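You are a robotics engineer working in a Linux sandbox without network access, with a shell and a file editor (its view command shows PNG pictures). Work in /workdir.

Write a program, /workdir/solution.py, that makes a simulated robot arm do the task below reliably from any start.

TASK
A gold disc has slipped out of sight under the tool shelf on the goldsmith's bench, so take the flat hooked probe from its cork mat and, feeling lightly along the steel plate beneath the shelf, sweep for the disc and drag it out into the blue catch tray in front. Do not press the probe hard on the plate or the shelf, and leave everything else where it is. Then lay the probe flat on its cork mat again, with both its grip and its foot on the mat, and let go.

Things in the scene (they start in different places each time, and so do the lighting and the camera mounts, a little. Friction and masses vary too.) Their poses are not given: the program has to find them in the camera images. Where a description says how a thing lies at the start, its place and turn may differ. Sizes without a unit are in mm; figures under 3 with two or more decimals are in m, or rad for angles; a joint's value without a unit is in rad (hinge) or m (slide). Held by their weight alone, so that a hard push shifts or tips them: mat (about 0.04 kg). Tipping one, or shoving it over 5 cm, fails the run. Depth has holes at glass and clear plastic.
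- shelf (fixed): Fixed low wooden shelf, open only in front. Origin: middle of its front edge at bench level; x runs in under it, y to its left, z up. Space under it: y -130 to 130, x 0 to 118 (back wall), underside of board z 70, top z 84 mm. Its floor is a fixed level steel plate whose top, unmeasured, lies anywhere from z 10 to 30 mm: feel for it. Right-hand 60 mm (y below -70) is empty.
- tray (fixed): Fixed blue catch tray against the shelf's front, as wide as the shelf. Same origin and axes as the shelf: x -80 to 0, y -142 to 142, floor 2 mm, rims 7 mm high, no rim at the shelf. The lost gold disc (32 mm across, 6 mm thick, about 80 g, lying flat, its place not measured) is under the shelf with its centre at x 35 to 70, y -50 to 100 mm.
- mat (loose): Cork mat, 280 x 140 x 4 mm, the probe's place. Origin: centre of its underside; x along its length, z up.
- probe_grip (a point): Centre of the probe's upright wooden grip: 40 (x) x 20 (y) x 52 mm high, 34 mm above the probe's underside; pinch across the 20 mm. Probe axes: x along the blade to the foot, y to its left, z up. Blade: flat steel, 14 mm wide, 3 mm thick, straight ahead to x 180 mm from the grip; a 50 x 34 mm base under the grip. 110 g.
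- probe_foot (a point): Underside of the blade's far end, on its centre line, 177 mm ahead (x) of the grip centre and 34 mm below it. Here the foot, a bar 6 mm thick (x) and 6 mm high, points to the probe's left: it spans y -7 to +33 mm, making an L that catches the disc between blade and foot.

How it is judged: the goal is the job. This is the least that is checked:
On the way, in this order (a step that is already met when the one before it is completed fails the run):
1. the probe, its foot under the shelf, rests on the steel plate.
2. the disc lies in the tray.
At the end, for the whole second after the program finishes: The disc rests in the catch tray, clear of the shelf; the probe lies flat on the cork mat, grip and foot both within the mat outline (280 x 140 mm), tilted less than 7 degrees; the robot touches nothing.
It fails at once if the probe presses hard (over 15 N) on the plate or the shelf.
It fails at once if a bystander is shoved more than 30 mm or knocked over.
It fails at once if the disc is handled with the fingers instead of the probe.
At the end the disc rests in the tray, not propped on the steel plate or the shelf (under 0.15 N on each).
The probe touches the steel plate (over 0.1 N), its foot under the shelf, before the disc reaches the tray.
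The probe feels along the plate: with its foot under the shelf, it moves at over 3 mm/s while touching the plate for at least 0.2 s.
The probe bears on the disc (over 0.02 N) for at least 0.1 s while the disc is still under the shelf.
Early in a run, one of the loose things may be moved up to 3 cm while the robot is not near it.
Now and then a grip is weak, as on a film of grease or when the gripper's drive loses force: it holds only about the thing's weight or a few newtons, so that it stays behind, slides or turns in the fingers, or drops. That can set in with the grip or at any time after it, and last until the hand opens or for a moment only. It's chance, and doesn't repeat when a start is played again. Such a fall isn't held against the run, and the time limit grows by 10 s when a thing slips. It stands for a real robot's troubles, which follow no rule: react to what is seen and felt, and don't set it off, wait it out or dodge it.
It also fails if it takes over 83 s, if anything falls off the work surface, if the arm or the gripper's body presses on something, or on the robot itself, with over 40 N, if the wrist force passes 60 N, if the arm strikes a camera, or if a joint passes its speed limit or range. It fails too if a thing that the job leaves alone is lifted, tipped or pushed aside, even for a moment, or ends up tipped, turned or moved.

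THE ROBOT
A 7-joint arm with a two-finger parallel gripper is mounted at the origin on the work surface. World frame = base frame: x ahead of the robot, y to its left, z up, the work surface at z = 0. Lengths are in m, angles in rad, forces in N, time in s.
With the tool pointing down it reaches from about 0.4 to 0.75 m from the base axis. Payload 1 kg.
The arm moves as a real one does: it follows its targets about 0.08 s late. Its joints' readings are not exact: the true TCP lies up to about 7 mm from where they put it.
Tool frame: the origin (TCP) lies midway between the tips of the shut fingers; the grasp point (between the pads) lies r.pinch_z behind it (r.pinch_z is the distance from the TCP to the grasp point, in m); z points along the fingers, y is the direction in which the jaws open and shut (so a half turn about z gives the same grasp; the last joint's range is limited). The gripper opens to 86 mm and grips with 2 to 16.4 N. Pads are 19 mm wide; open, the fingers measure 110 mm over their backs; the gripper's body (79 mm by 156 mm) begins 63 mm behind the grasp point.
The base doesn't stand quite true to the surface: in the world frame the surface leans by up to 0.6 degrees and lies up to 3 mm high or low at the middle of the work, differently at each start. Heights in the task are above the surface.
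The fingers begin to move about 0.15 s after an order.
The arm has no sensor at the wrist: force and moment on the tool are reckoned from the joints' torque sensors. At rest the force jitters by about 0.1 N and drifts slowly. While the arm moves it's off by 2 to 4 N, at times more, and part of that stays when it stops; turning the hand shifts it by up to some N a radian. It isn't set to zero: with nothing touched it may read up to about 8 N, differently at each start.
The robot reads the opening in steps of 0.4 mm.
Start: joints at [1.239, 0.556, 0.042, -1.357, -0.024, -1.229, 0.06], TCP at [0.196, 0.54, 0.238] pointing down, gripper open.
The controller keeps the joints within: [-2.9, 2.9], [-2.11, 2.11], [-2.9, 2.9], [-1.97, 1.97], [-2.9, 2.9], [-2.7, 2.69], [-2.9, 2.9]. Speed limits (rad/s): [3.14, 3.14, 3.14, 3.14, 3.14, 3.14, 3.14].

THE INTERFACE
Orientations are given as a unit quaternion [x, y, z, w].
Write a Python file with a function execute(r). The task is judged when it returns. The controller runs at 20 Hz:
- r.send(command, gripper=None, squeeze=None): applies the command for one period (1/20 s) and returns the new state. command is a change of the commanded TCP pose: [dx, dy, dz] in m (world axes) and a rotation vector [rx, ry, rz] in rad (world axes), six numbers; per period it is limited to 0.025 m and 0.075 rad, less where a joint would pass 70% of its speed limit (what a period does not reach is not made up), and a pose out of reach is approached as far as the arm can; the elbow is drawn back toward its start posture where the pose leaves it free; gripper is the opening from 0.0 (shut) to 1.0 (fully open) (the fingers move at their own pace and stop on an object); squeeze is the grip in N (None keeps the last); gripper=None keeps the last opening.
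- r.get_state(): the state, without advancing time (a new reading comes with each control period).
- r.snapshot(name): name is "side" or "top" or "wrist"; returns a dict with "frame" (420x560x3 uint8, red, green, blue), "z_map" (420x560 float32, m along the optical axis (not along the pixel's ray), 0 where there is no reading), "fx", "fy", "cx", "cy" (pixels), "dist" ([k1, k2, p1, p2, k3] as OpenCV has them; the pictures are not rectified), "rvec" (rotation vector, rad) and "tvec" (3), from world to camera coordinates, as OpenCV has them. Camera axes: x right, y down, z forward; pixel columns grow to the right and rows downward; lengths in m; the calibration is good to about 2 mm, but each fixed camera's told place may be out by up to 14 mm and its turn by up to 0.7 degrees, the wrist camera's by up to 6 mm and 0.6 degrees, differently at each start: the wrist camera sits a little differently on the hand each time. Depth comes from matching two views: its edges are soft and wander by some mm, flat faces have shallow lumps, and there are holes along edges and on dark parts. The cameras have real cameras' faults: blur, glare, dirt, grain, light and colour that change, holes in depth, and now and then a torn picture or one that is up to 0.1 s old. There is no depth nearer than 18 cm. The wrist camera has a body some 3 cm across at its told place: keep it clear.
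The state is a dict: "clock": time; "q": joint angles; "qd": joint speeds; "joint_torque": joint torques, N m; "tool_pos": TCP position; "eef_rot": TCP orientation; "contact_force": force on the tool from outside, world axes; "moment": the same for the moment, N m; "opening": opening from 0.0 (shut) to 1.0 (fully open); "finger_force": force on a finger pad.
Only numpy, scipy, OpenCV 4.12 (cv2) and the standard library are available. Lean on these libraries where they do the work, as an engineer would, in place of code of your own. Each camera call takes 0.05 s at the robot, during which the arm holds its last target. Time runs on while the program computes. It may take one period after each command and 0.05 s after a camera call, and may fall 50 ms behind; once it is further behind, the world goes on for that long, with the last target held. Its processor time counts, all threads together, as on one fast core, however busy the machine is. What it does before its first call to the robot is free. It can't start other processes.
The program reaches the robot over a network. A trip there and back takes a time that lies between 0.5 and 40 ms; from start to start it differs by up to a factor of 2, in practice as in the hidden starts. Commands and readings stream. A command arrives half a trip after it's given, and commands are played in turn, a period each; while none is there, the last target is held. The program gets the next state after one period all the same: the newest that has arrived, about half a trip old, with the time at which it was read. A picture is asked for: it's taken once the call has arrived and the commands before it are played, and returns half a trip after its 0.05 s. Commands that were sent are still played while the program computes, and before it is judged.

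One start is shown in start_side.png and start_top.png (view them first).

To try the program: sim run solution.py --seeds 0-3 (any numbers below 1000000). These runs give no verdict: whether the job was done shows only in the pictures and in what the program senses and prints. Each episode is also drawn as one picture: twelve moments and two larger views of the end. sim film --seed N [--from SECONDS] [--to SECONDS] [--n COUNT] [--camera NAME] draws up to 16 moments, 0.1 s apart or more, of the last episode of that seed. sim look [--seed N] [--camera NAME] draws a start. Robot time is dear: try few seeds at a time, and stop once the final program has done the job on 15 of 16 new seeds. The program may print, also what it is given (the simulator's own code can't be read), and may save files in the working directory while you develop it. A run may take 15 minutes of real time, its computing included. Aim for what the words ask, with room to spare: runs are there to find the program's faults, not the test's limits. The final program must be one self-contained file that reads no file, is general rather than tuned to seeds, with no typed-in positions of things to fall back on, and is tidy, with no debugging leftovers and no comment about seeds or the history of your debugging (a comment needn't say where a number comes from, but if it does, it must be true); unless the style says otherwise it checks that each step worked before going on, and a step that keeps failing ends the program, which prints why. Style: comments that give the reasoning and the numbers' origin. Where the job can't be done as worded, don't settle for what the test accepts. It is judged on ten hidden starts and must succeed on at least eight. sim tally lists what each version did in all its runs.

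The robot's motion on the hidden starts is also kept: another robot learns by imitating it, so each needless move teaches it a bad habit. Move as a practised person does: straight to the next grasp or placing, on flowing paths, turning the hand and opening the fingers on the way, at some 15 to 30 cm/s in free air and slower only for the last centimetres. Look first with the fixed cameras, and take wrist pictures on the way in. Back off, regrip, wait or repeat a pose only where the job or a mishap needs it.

View /workdir/start_side.png

View /workdir/start_top.png

```bash
cd /workdir; ls -la; sim --help; sim run --help; sim look --help; sim film --help; nproc; python3 -V
```

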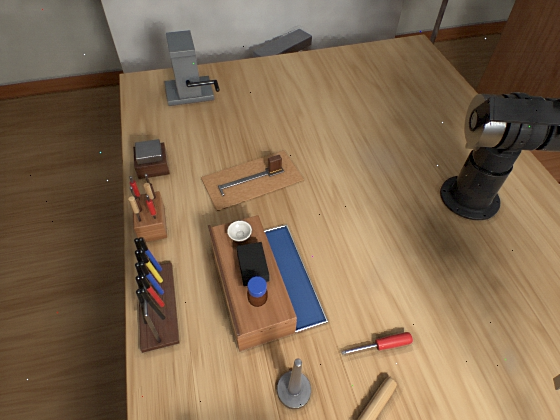

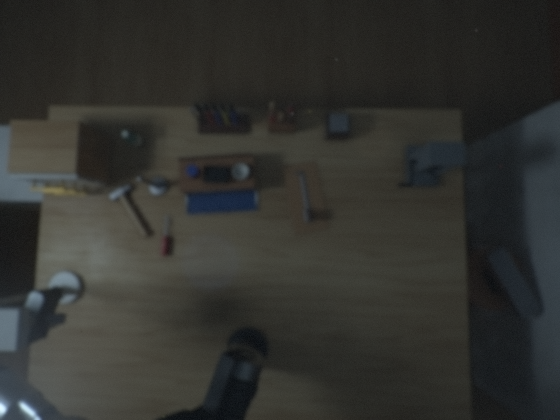

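```text
total 600
drwxr-xr-x  3 agent agent   4096 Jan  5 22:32 .
drwxr-xr-x 23 root  root    4096 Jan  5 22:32 ..
drwxr-xr-x  2 agent agent   4096 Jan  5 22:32 pics
-rw-r--r--  1 agent agent 336534 Jan  1  1970 start_side.png
-rw-r--r--  1 agent agent 259469 Jan  1  1970 start_top.png
usage: sim [-h] {run,look,film,tally} ...

positional arguments:
  {run,look,film,tally}

options:
  -h, --help            show this help message and exit
usage: sim run [-h] [--seeds SEEDS] [--film] program

positional arguments:
  program

options:
  -h, --help     show this help message and exit
  --seeds SEEDS
  --film
usage: sim look [-h] [--seed SEED] [--camera CAMERA]

options:
  -h, --help       show this help message and exit
  --seed SEED
  --camera CAMERA
usage: sim film [-h] [--seed SEED] [--from START] [--to STOP] [--n N]
                [--camera CAMERA]

options:
  -h, --help       show this help message and exit
  --seed SEED
  --from START
  --to STOP
  --n N
  --camera CAMERA
4
Python 3.13.15
```

```bash
cd /workdir; mkdir -p data; cat > cap.py <<'E'
import numpy as np, pickle, time, os
def execute(r):
    s=r.get_state()
    d={'s':s,'pinch':r.pinch_z}
    for n in ('side','top','wrist'):
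        d[n]=[r.snapshot(n) for _ in range(2)]
    k=len([f for f in os.listdir('/workdir/data') if f.startswith('cap')])
    tag='%.5f'%d['top'][0]['tvec'][0]
    pickle.dump(d,open('/workdir/data/cap_%s.pkl'%tag,'wb'))
    print(tag,s,r.pinch_z)
    for n in ('side','top','wrist'):
        print(n,{k:v for k,v in d[n][0].items() if k not in('frame','z_map')})
E
sim run cap.py --seeds 0-5; ls data pics; python3 -c "import cv2,scipy,matplotlib"
```

```text
seed 0: ran (1.64 s)
  peaks (forces smoothed over 0.04 s; joint_speed as a share of its limit): {'wrist_N': 0.92, 'joint_speed': 0.01}
  printed:
    -0.12339 {'clock': 0.0, 'q': array([ 1.23860046,  0.56658688,  0.04382579, -1.35826023, -0.02134794,
           -1.22950253,  0.06033373]), 'qd': array([-0.00374326,  0.0124809 ,  0.0013092 , -0.00694507,  0.00170021,
            0.00297376, -0.00012379]), 'joint_torque': array([  0.47817541, -30.93311838,  -1.40208273,  12.21918488,
            -0.35225542,  -0.42779582,  -0.06626995]), 'tool_pos': array([0.19475629, 0.53987291, 0.23165965]), 'eef_rot': array([ 0.81886754,  0.57394735, -0.0058698 ,  0.00243652]), 'contact_force': array([ 1.32515863,  1.04965681, -1.66266129]), 'moment': array([ 0.12775707, -0.29358326, -0.08460491]), 'finger_force': 0.0, 'opening': 1.0016366612111294} 0.0115
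    side {'fx': 414.66249999999997, 'fy': 414.66249999999997, 'cx': 275.825, 'cy': 189.20000000000002, 'dist': array([ 0.16, -0.22,  0.  ,  0.  ,  0.  ]), 'rvec': array([ 0.35634196,  2.82279037, -1.04240658]), 'tvec': array([0.55113909, 0.03081176, 1.19635369])}
    top {'fx': 306.32000000000005, 'fy': 306.32000000000005, 'cx': 278.45000000000005, 'cy': 210.13, 'dist': array([0., 0., 0., 0., 0.]), 'rvec': array([ 2.15281286, -2.18151097,  0.10721334]), 'tvec': array([-0.12339297,  0.54775804,  1.14572292])}
    wrist {'fx': 292.0166666666667, 'fy': 296.15833333333336, 'cx': 279.5, 'cy': 209.5, 'dist': array([-0.0428, -0.001 ,  0.    ,  0.    ,  0.    ]), 'rvec': array([-2.82703101,  0.49804879,  0.0727351 ]), 'tvec': array([-0.00574087,  0.51661726,  0.53641607])}
seed 1: ran (1.64 s)
  peaks (forces smoothed over 0.04 s; joint_speed as a share of its limit): {'wrist_N': 0.89, 'joint_speed': 0.01}
  printed:
    -0.09578 {'clock': 0.0, 'q': array([ 1.23883277,  0.56651886,  0.04385115, -1.35827303, -0.02128295,
           -1.22950725,  0.06029254]), 'qd': array([-4.58004361e-03,  1.28136498e-02,  2.52056891e-03, -7.10563017e-03,
            2.38503745e-03,  4.18530890e-03, -4.48556037e-05]), 'joint_torque': array([  0.07808036, -29.89980055,  -1.38536447,  13.26062513,
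            -0.67500937,   0.38956226,  -0.07100619]), 'tool_pos': array([0.19459988, 0.53992543, 0.23169039]), 'eef_rot': array([ 0.8187892 ,  0.57405927, -0.00587192,  0.00239319]), 'contact_force': array([-0.25735471, -2.06822152, -0.45754335]), 'moment': array([-0.0780441 ,  0.01695747, -0.08187391]), 'finger_force': 0.0, 'opening': 1.0016366612111294} 0.0115
    side {'fx': 414.66249999999997, 'fy': 414.66249999999997, 'cx': 275.825, 'cy': 189.20000000000002, 'dist': array([ 0.16, -0.22,  0.  ,  0.  ,  0.  ]), 'rvec': array([ 0.42843616,  2.81882721, -1.05587077]), 'tvec': array([ 5.46111510e-01, -3.97804651e-04,  1.21785785e+00])}
    top {'fx': 306.32000000000005, 'fy': 306.32000000000005, 'cx': 278.45000000000005, 'cy': 210.13, 'dist': array([0., 0., 0., 0., 0.]), 'rvec': array([ 2.14269035, -2.1865452 ,  0.1060271 ]), 'tvec': array([-0.09577946,  0.53433938,  1.15959343])}
    wrist {'fx': 292.0166666666667, 'fy': 296.15833333333336, 'cx': 279.5, 'cy': 209.5, 'dist': array([-0.0428, -0.001 ,  0.    ,  0.    ,  0.    ]), 'rvec': array([-2.82740264,  0.49783915,  0.07271947]), 'tvec': array([-0.00568859,  0.51678117,  0.53649824])}
seed 2: ran (1.66 s)
  peaks (forces smoothed over 0.04 s; joint_speed as a share of its limit): {'wrist_N': 0.96, 'joint_speed': 0.01}
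  printed:
    -0.13571 {'clock': 0.0, 'q': array([ 1.23859929,  0.56662698,  0.04379578, -1.35826396, -0.02137919,
           -1.22941548,  0.060306  ]), 'qd': array([-0.00263486,  0.01283817,  0.0025226 , -0.0081246 ,  0.00267801,
            0.00364213,  0.00014327]), 'joint_torque': array([-6.48760409e-02, -3.10616156e+01, -2.04165629e+00,  1.27801699e+01,
           -8.35392217e-01, -4.85215774e-02,  1.65387905e-03]), 'tool_pos': array([0.19478595, 0.53988548, 0.23163805]), 'eef_rot': array([ 0.81886433,  0.57395222, -0.00583962,  0.00244021]), 'contact_force': array([-0.11246507,  0.08959727, -1.71095549]), 'moment': array([ 0.05462352,  0.1207267 , -0.0014118 ]), 'finger_force': 0.0, 'opening': 1.0016366612111294} 0.0115
    side {'fx': 414.66249999999997, 'fy': 414.66249999999997, 'cx': 275.825, 'cy': 189.20000000000002, 'dist': array([ 0.16, -0.22,  0.  ,  0.  ,  0.  ]), 'rvec': array([ 0.34729675,  2.85916009, -1.03588029]), 'tvec': array([0.57887512, 0.02042081, 1.22009697])}
    top {'fx': 306.32000000000005, 'fy': 306.32000000000005, 'cx': 278.45000000000005, 'cy': 210.13, 'dist': array([0., 0., 0., 0., 0.]), 'rvec': array([ 2.1862988 , -2.15547583,  0.14095118]), 'tvec': array([-0.13571223,  0.54811495,  1.1642343 ])}
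    wrist {'fx': 292.0166666666667, 'fy': 296.15833333333336, 'cx': 279.5, 'cy': 209.5, 'dist': array([-0.0428, -0.001 ,  0.    ,  0.    ,  0.    ]), 'rvec': array([-2.82728329,  0.49821979,  0.07258096]), 'tvec': array([-0.00579593,  0.51676367,  0.53640731])}
seed 3: ran (1.63 s)
  peaks (forces smoothed over 0.04 s; joint_speed as a share of its limit): {'wrist_N': 0.93, 'joint_speed': 0.01}
  printed:
    -0.12235 {'clock': 0.0, 'q': array([ 1.23834027,  0.5666135 ,  0.04366157, -1.35826417, -0.02140307,
           -1.22945866,  0.06031193]), 'qd': array([-0.00215941,  0.01291735,  0.00234504, -0.0075282 ,  0.00187219,
            0.00252651,  0.00010288]), 'joint_torque': array([ 6.12348363e-01, -2.91937153e+01, -1.39511941e+00,  1.13996016e+01,
           -4.10916514e-01, -2.51129270e-01,  4.73214259e-03]), 'tool_pos': array([0.19499005, 0.5397878 , 0.23165426]), 'eef_rot': array([ 0.8189706 ,  0.57380054, -0.00582347,  0.00248664]), 'contact_force': array([0.82001117, 0.70395998, 1.45800867]), 'moment': array([ 0.09254109, -0.08929381, -0.02099854]), 'finger_force': 0.0, 'opening': 1.0016366612111294} 0.0115
    side {'fx': 414.66249999999997, 'fy': 414.66249999999997, 'cx': 275.825, 'cy': 189.20000000000002, 'dist': array([ 0.16, -0.22,  0.  ,  0.  ,  0.  ]), 'rvec': array([ 0.37128348,  2.82418765, -1.10380815]), 'tvec': array([0.54256106, 0.0412483 , 1.19843984])}
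    top {'fx': 306.32000000000005, 'fy': 306.32000000000005, 'cx': 278.45000000000005, 'cy': 210.13, 'dist': array([0., 0., 0., 0., 0.]), 'rvec': array([ 2.19835511, -2.14742955,  0.0870493 ]), 'tvec': array([-0.12234581,  0.5190639 ,  1.17717033])}
    wrist {'fx': 292.0166666666667, 'fy': 296.15833333333336, 'cx': 279.5, 'cy': 209.5, 'dist': array([-0.0428, -0.001 ,  0.    ,  0.    ,  0.    ]), 'rvec': array([-2.82668307,  0.49845728,  0.07273689]), 'tvec': array([-0.00578784,  0.51647217,  0.53643047])}
seed 4: ran (1.63 s)
  peaks (forces smoothed over 0.04 s; joint_speed as a share of its limit): {'wrist_N': 0.12, 'joint_speed': 0.0}
  printed:
    -0.11154 {'clock': 0.0, 'q': array([ 1.23871114,  0.55588567,  0.04361562, -1.35712949, -0.02152863,
           -1.2294904 ,  0.06026746]), 'qd': array([-0.00618117, -0.0006929 , -0.00373922,  0.00100284, -0.00285824,
            0.00060062,  0.00017818]), 'joint_torque': array([ -1.38925599, -40.27078345,  -2.75433286,  13.49789762,
            -1.46104395,   0.51258788,  -0.17349097]), 'tool_pos': array([0.1951586 , 0.54077254, 0.23819726]), 'eef_rot': array([ 0.81886889,  0.57397895, -0.00100246, -0.0009448 ]), 'contact_force': array([-2.84290656, -0.88115522, -0.49011697]), 'moment': array([-0.09418594,  0.43212179, -0.15139637]), 'finger_force': 0.0, 'opening': 1.0016366612111294} 0.0115
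    side {'fx': 414.66249999999997, 'fy': 414.66249999999997, 'cx': 275.825, 'cy': 189.20000000000002, 'dist': array([ 0.16, -0.22,  0.  ,  0.  ,  0.  ]), 'rvec': array([ 0.44348278,  2.79729625, -1.03627413]), 'tvec': array([0.53302434, 0.0223737 , 1.23104226])}
    top {'fx': 306.32000000000005, 'fy': 306.32000000000005, 'cx': 278.45000000000005, 'cy': 210.13, 'dist': array([0., 0., 0., 0., 0.]), 'rvec': array([ 2.16470026, -2.15209584,  0.10257499]), 'tvec': array([-0.11154039,  0.5374101 ,  1.16083966])}
    wrist {'fx': 292.0166666666667, 'fy': 296.15833333333336, 'cx': 279.5, 'cy': 209.5, 'dist': array([-0.0428, -0.001 ,  0.    ,  0.    ,  0.    ]), 'rvec': array([-2.83796075,  0.49995851,  0.07033205]), 'tvec': array([-0.00570398,  0.51999026,  0.53720111])}
seed 5: ran (1.64 s)
  peaks (forces smoothed over 0.04 s; joint_speed as a share of its limit): {'wrist_N': 0.13, 'joint_speed': 0.0}
  printed:
    -0.11620 {'clock': 0.0, 'q': array([ 1.2385845 ,  0.55586349,  0.04360383, -1.35717946, -0.02155852,
           -1.22942878,  0.06026102]), 'qd': array([-0.00585589, -0.0011049 , -0.00297774,  0.00189551, -0.00229873,
           -0.00214891, -0.00028851]), 'joint_torque': array([ -0.29465944, -40.68379614,  -1.8605518 ,  13.27553064,
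            -0.58919641,   0.44157031,   0.19937245]), 'tool_pos': array([0.1952401 , 0.54074178, 0.23819534]), 'eef_rot': array([ 0.81890311,  0.57393018, -0.00097837, -0.00094161]), 'contact_force': array([-0.3826656 , -1.00797832, -0.42230538]), 'moment': array([-0.29137792,  0.03872617,  0.18330682]), 'finger_force': 0.0, 'opening': 1.0016366612111294} 0.0115
    side {'fx': 414.66249999999997, 'fy': 414.66249999999997, 'cx': 275.825, 'cy': 189.20000000000002, 'dist': array([ 0.16, -0.22,  0.  ,  0.  ,  0.  ]), 'rvec': array([ 0.41078482,  2.84013278, -1.05619674]), 'tvec': array([0.54691532, 0.02249561, 1.20684079])}
    top {'fx': 306.32000000000005, 'fy': 306.32000000000005, 'cx': 278.45000000000005, 'cy': 210.13, 'dist': array([0., 0., 0., 0., 0.]), 'rvec': array([ 2.15188637, -2.19779763,  0.1188877 ]), 'tvec': array([-0.11620382,  0.53204259,  1.14821325])}
    wrist {'fx': 292.0166666666667, 'fy': 296.15833333333336, 'cx': 279.5, 'cy': 209.5, 'dist': array([-0.0428, -0.001 ,  0.    ,  0.    ,  0.    ]), 'rvec': array([-2.83800853,  0.50020468,  0.07027412]), 'tvec': array([-0.00575061,  0.52004655,  0.53717144])}
6 run
data:
cap_-0.09578.pkl
cap_-0.11154.pkl
cap_-0.11620.pkl
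cap_-0.12235.pkl
cap_-0.12339.pkl
cap_-0.13571.pkl

pics:
Traceback (most recent call last):
  File "<string>", line 1, in <module>
    import cv2,scipy,matplotlib
ModuleNotFoundError: No module named 'matplotlib'
```

```bash
cd /workdir; i=0; for t in -0.12339 -0.09578 -0.13571 -0.12235 -0.11154 -0.11620; do mv data/cap_$t.pkl data/s$i.pkl; i=$((i+1)); done
cat > v.py <<'E'
import pickle,cv2,numpy as np
D=[pickle.load(open(f'data/s{i}.pkl','rb')) for i in range(6)]
for n in ('side','top'):
    im=[d[n][0]['frame'][...,::-1] for d in D]
    cv2.imwrite(f'pics/{n}.png',np.vstack([np.hstack(im[:3]),np.hstack(im[3:])]))
d=D[0]
def dz(z,a,b): 
    o=cv2.applyColorMap(np.clip((z-a)/(b-a)*255,0,255).astype('u1'),cv2.COLORMAP_TURBO);o[z==0]=0;return o
cv2.imwrite('pics/w.png',np.vstack([np.hstack([d[n][0]['frame'][...,::-1] for n in ('side','top','wrist')]),np.hstack([dz(d['side'][0]['z_map'],.6,1.6),dz(d['top'][0]['z_map'],.9,1.4),dz(d['wrist'][0]['z_map'],.1,.6)])]))
from scipy.spatial.transform import Rotation as R
for n in ('side','top','wrist'):
    c=d[n][0];Rm=R.from_rotvec(c['rvec']).as_matrix();print(n,-Rm.T@c['tvec'],Rm[2])
Rt=R.from_quat(d['s']['eef_rot']).as_matrix();print(Rt,Rt.T@(-Rm.T@c['tvec']-d['s']['tool_pos']),Rt.T@Rm.T)
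E
python3 v.py
```

View /workdir/pics/side.png

View /workdir/pics/top.png

View /workdir/pics/w.png

```text
side [0.7474278  0.58460803 0.91408476] [-0.18427342 -0.62587698 -0.7578399 ]
top [ 0.42615859 -0.13392966  1.19515581] [ 0.10218675  0.00280719 -0.99476127]
wrist [0.22623524 0.60169134 0.37610331] [-0.09525262 -0.25407289 -0.9624832 ]
[[ 0.34109997  0.94000231 -0.00681631]
 [ 0.93994511 -0.341157   -0.0107283 ]
 [-0.01241006 -0.00274754 -0.99991922]] [ 0.06705084  0.00810363 -0.14530977] [[-9.92523468e-04 -9.65780001e-01 -2.59360762e-01]
 [ 9.99999506e-01 -9.70092391e-04 -2.14477887e-04]
 [-4.44654481e-05 -2.59360847e-01  9.65780487e-01]]
```

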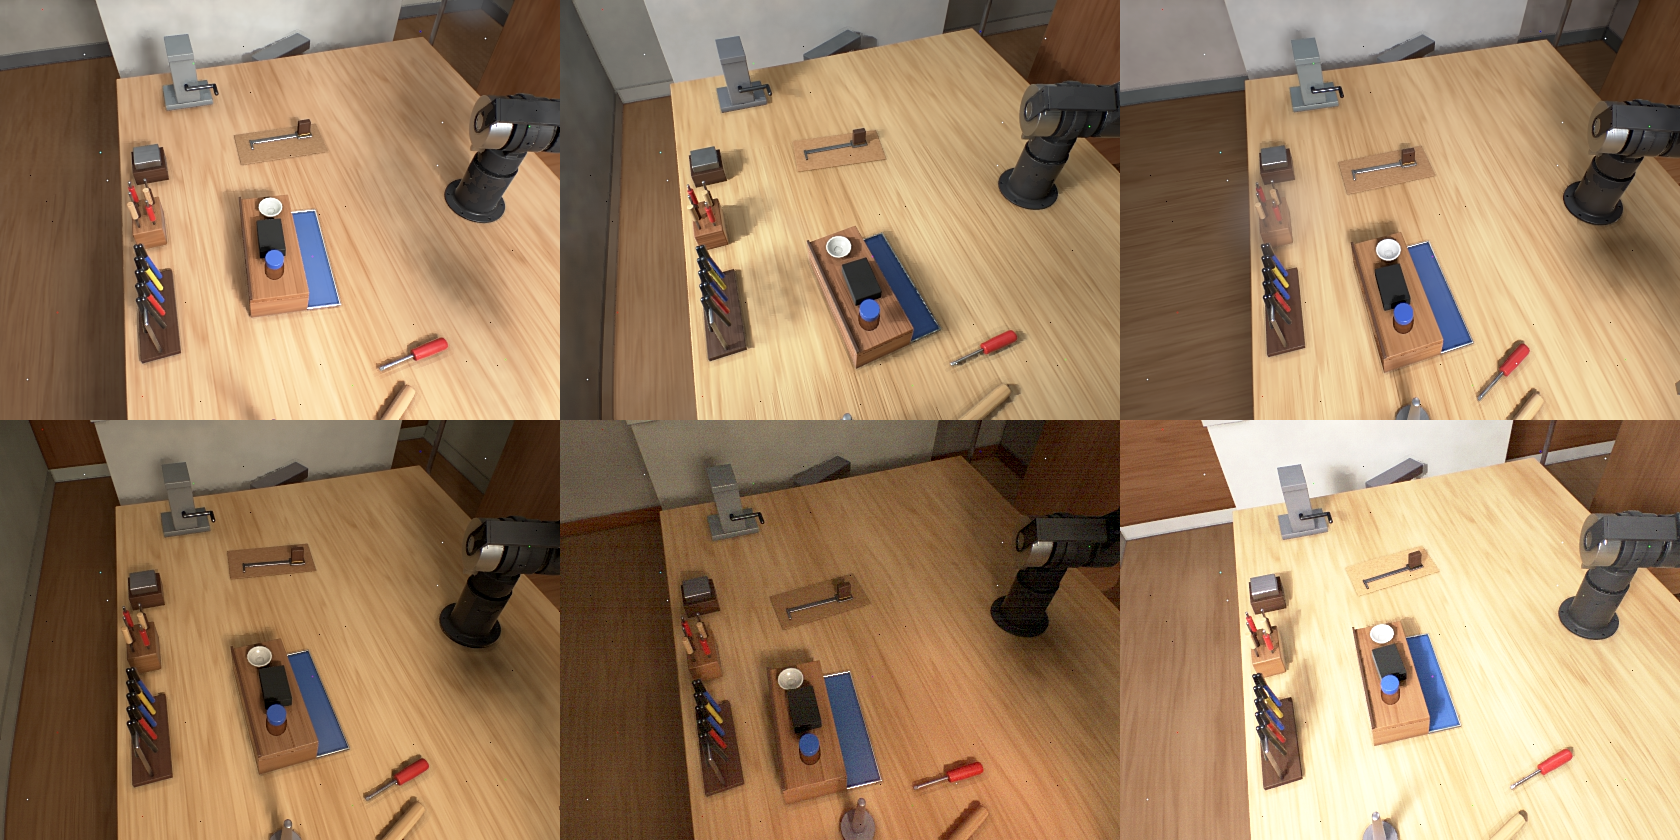

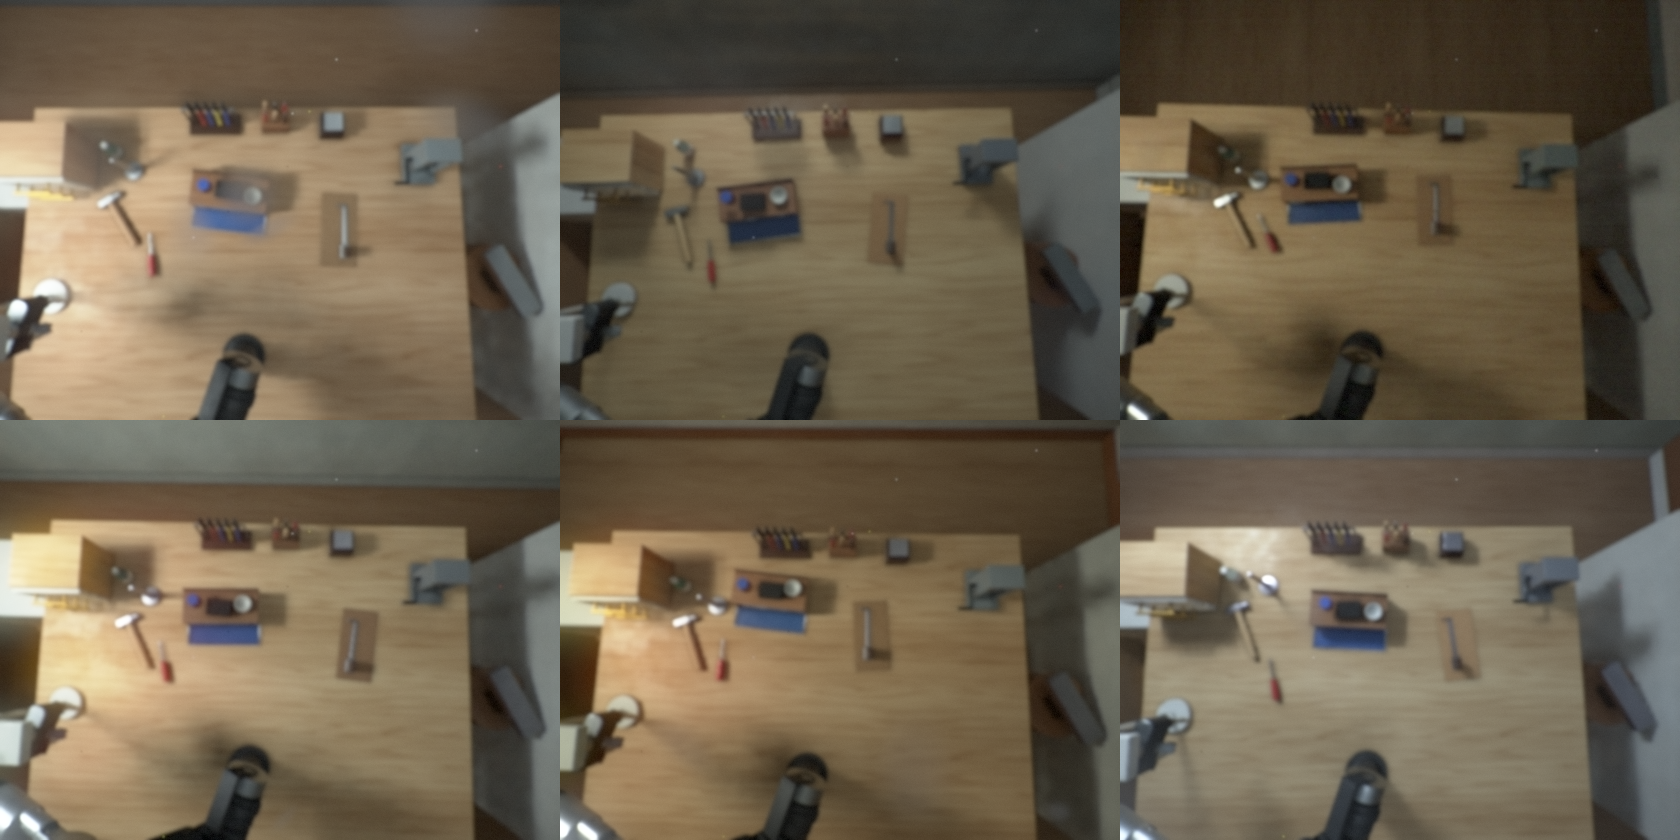

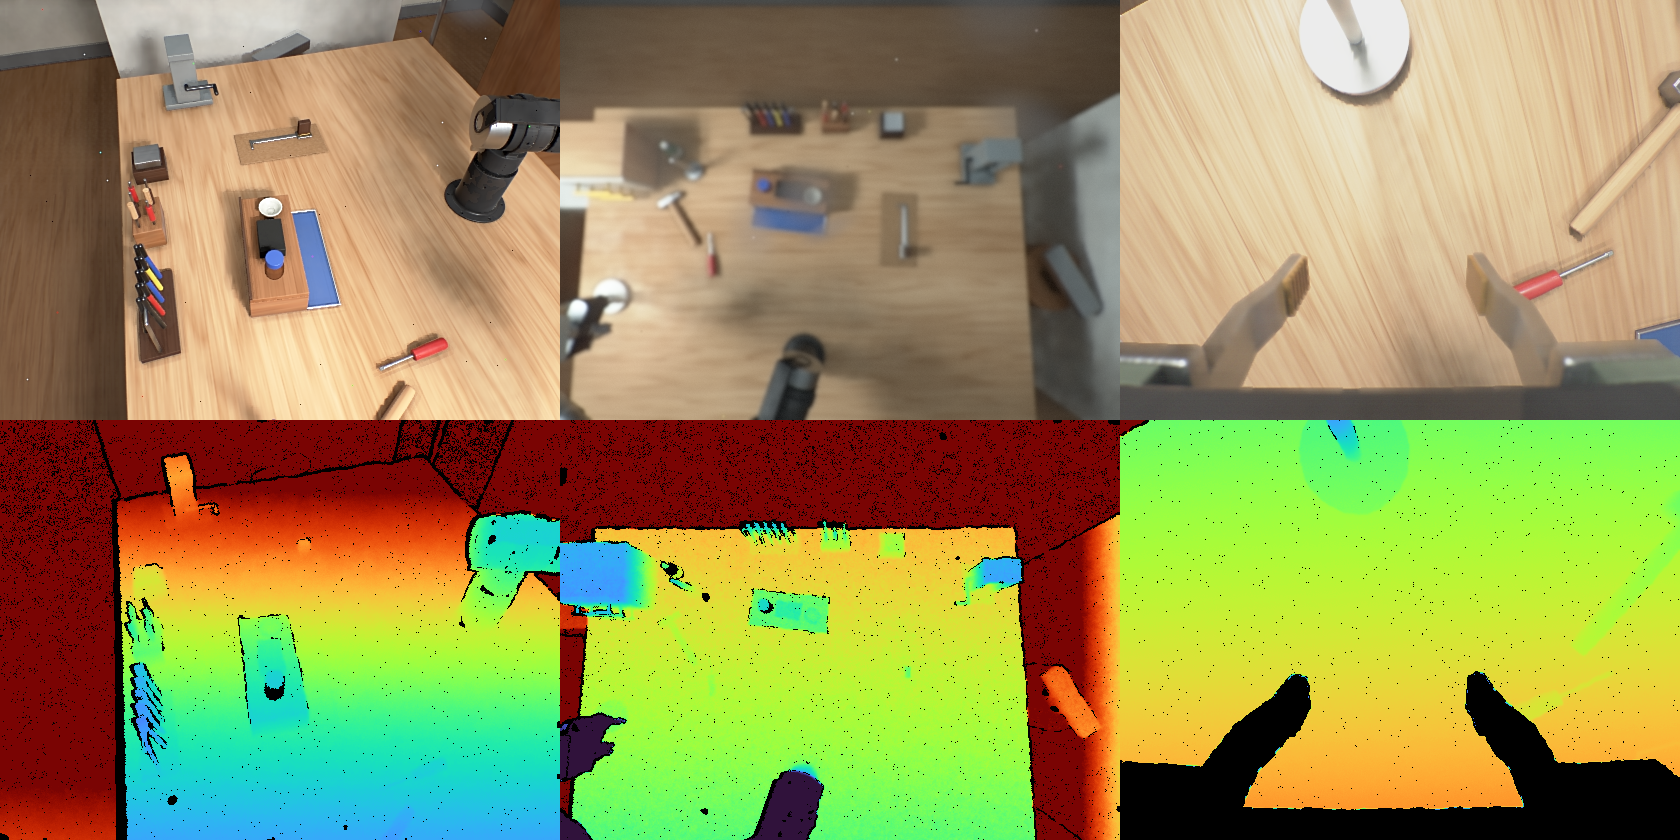

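```bash
cd /workdir; cat > u.py <<'E'
import pickle,cv2,numpy as np
from scipy.spatial.transform import Rotation as R
def K(c): return np.array([[c['fx'],0,c['cx']],[0,c['fy'],c['cy']],[0,0,1]])
def cloud(c):
    v,u=np.mgrid[:420,:560]
    n=cv2.undistortPoints(np.stack([u,v],-1).reshape(-1,1,2).astype('f4'),K(c),c['dist']).reshape(420,560,2)
    z=c['z_map'];P=np.dstack([n*z[...,None],z])
    W=(P-c['tvec'])@R.from_rotvec(c['rvec']).as_matrix();W[z==0]=np.nan
    return W
def dz(z,a,b):
    o=cv2.applyColorMap(np.clip(np.nan_to_num((z-a)/(b-a))*255,0,255).astype('u1'),cv2.COLORMAP_TURBO);o[np.isnan(z)]=0;return o
E
cat > v2.py <<'E'
from u import *
rows=[]
for i in range(6):
    d=pickle.load(open(f'data/s{i}.pkl','rb'));row=[]
    for n in('side','top'):
        c=d[n][0];W=cloud(c);m=(abs(W[...,2])<.03)&(W[...,0]>.2)&(W[...,0]<.85)&(abs(W[...,1])<.6)
        P=W[m]
        for t in (.03,.008,.004,.003):
            A=np.c_[P[:,:2],np.ones(len(P))];k=np.linalg.lstsq(A,P[:,2],rcond=None)[0];e=P[:,2]-A@k;P=P[abs(e)<t]
        h=W[...,2]-W[...,:2]@k[:2]-k[2]
        f=c['frame'].astype(float);b=(f[...,2]>1.25*f[...,0])&(abs(h)<.012)&m
        rect=cv2.minAreaRect(W[cv2.erode(b.astype('u1'),None)>0][:,:2].astype('f4'))
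        g=(h>.045)&(h<.075)&(W[...,1]<-.15)&(W[...,1]>-.6)&(W[...,0]<.65)&(W[...,0]>.25)
        sh=(abs(W[...,0]-rect[0][0]-.1)<.06)&(abs(W[...,1]-rect[0][1])<.14)
        print(i,n,k.round(4),e.std().round(4),np.round(rect[0],3),np.round(rect[1],3),round(rect[2],1),np.median(W[g],0).round(3),g.sum(),np.percentile(h[sh],99).round(3))
        if i in(0,4):
            sl=(slice(90,390),slice(160,400)) if n=='side' else (slice(130,280),slice(160,400))
            row+=[cv2.resize(np.vstack([c['frame'][sl][...,::-1],dz(h[sl],-.005,.02)]) if n=='top' else np.hstack([c['frame'][sl][...,::-1],dz(h[sl],-.005,.02)]),None,fx=2.2,fy=2.2)]
    if row: rows.append(np.hstack(row))
cv2.imwrite('pics/a.png',np.vstack(rows))
E
python3 v2.py
```

View /workdir/pics/a.png

```text
0 side [-0.0107  0.0109  0.0048] 0.0019 [0.489 0.065] [0.276 0.064] 81.6 [ 0.38  -0.377  0.051] 62 0.145
0 top [-0.0034  0.0073  0.0143] 0.0021 [0.51  0.062] [0.253 0.064] 81.4 [ 0.392 -0.382  0.068] 56 0.144
1 side [-0.0141 -0.0027  0.0055] 0.0019 [0.462 0.166] [0.061 0.274] 1.9 [ 0.396 -0.323  0.054] 66 0.145
1 top [-0.0121  0.0104 -0.0025] 0.0022 [0.471 0.19 ] [0.064 0.259] 6.2 [ 0.398 -0.313  0.046] 63 0.147
2 side [ 0.0113  0.0121 -0.0152] 0.002 [0.534 0.173] [0.063 0.276] 1.2 [ 0.493 -0.27   0.041] 70 0.144
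2 top [0.0064 0.01   0.0054] 0.0022 [0.543 0.164] [0.062 0.256] 3.3 [ 0.492 -0.281  0.061] 66 0.142
3 side [ 0.0124 -0.0088 -0.0032] 0.0019 [0.492 0.119] [0.275 0.063] 87.8 [ 0.395 -0.374  0.059] 71 0.146
3 top [ 0.0072 -0.0049 -0.0025] 0.0022 [0.505 0.107] [0.061 0.257] 1.6 [ 0.394 -0.394  0.06 ] 50 0.144
4 side [-0.0115  0.0042  0.0017] 0.002 [0.581 0.164] [0.271 0.061] 83.8 [ 0.467 -0.225  0.048] 77 0.145
4 top [-0.0093 -0.0006 -0.0088] 0.0022 [0.586 0.168] [0.257 0.063] 83.5 [ 0.457 -0.229  0.043] 47 0.147
5 side [ 0.0018  0.0144 -0.0066] 0.0019 [0.493 0.062] [0.275 0.063] 84.5 [ 0.406 -0.353  0.04 ] 53 0.145
5 top [-0.0011  0.009  -0.0056] 0.0022 [0.504 0.066] [0.268 0.069] 86.3 [ 0.403 -0.35   0.047] 65 0.145
```

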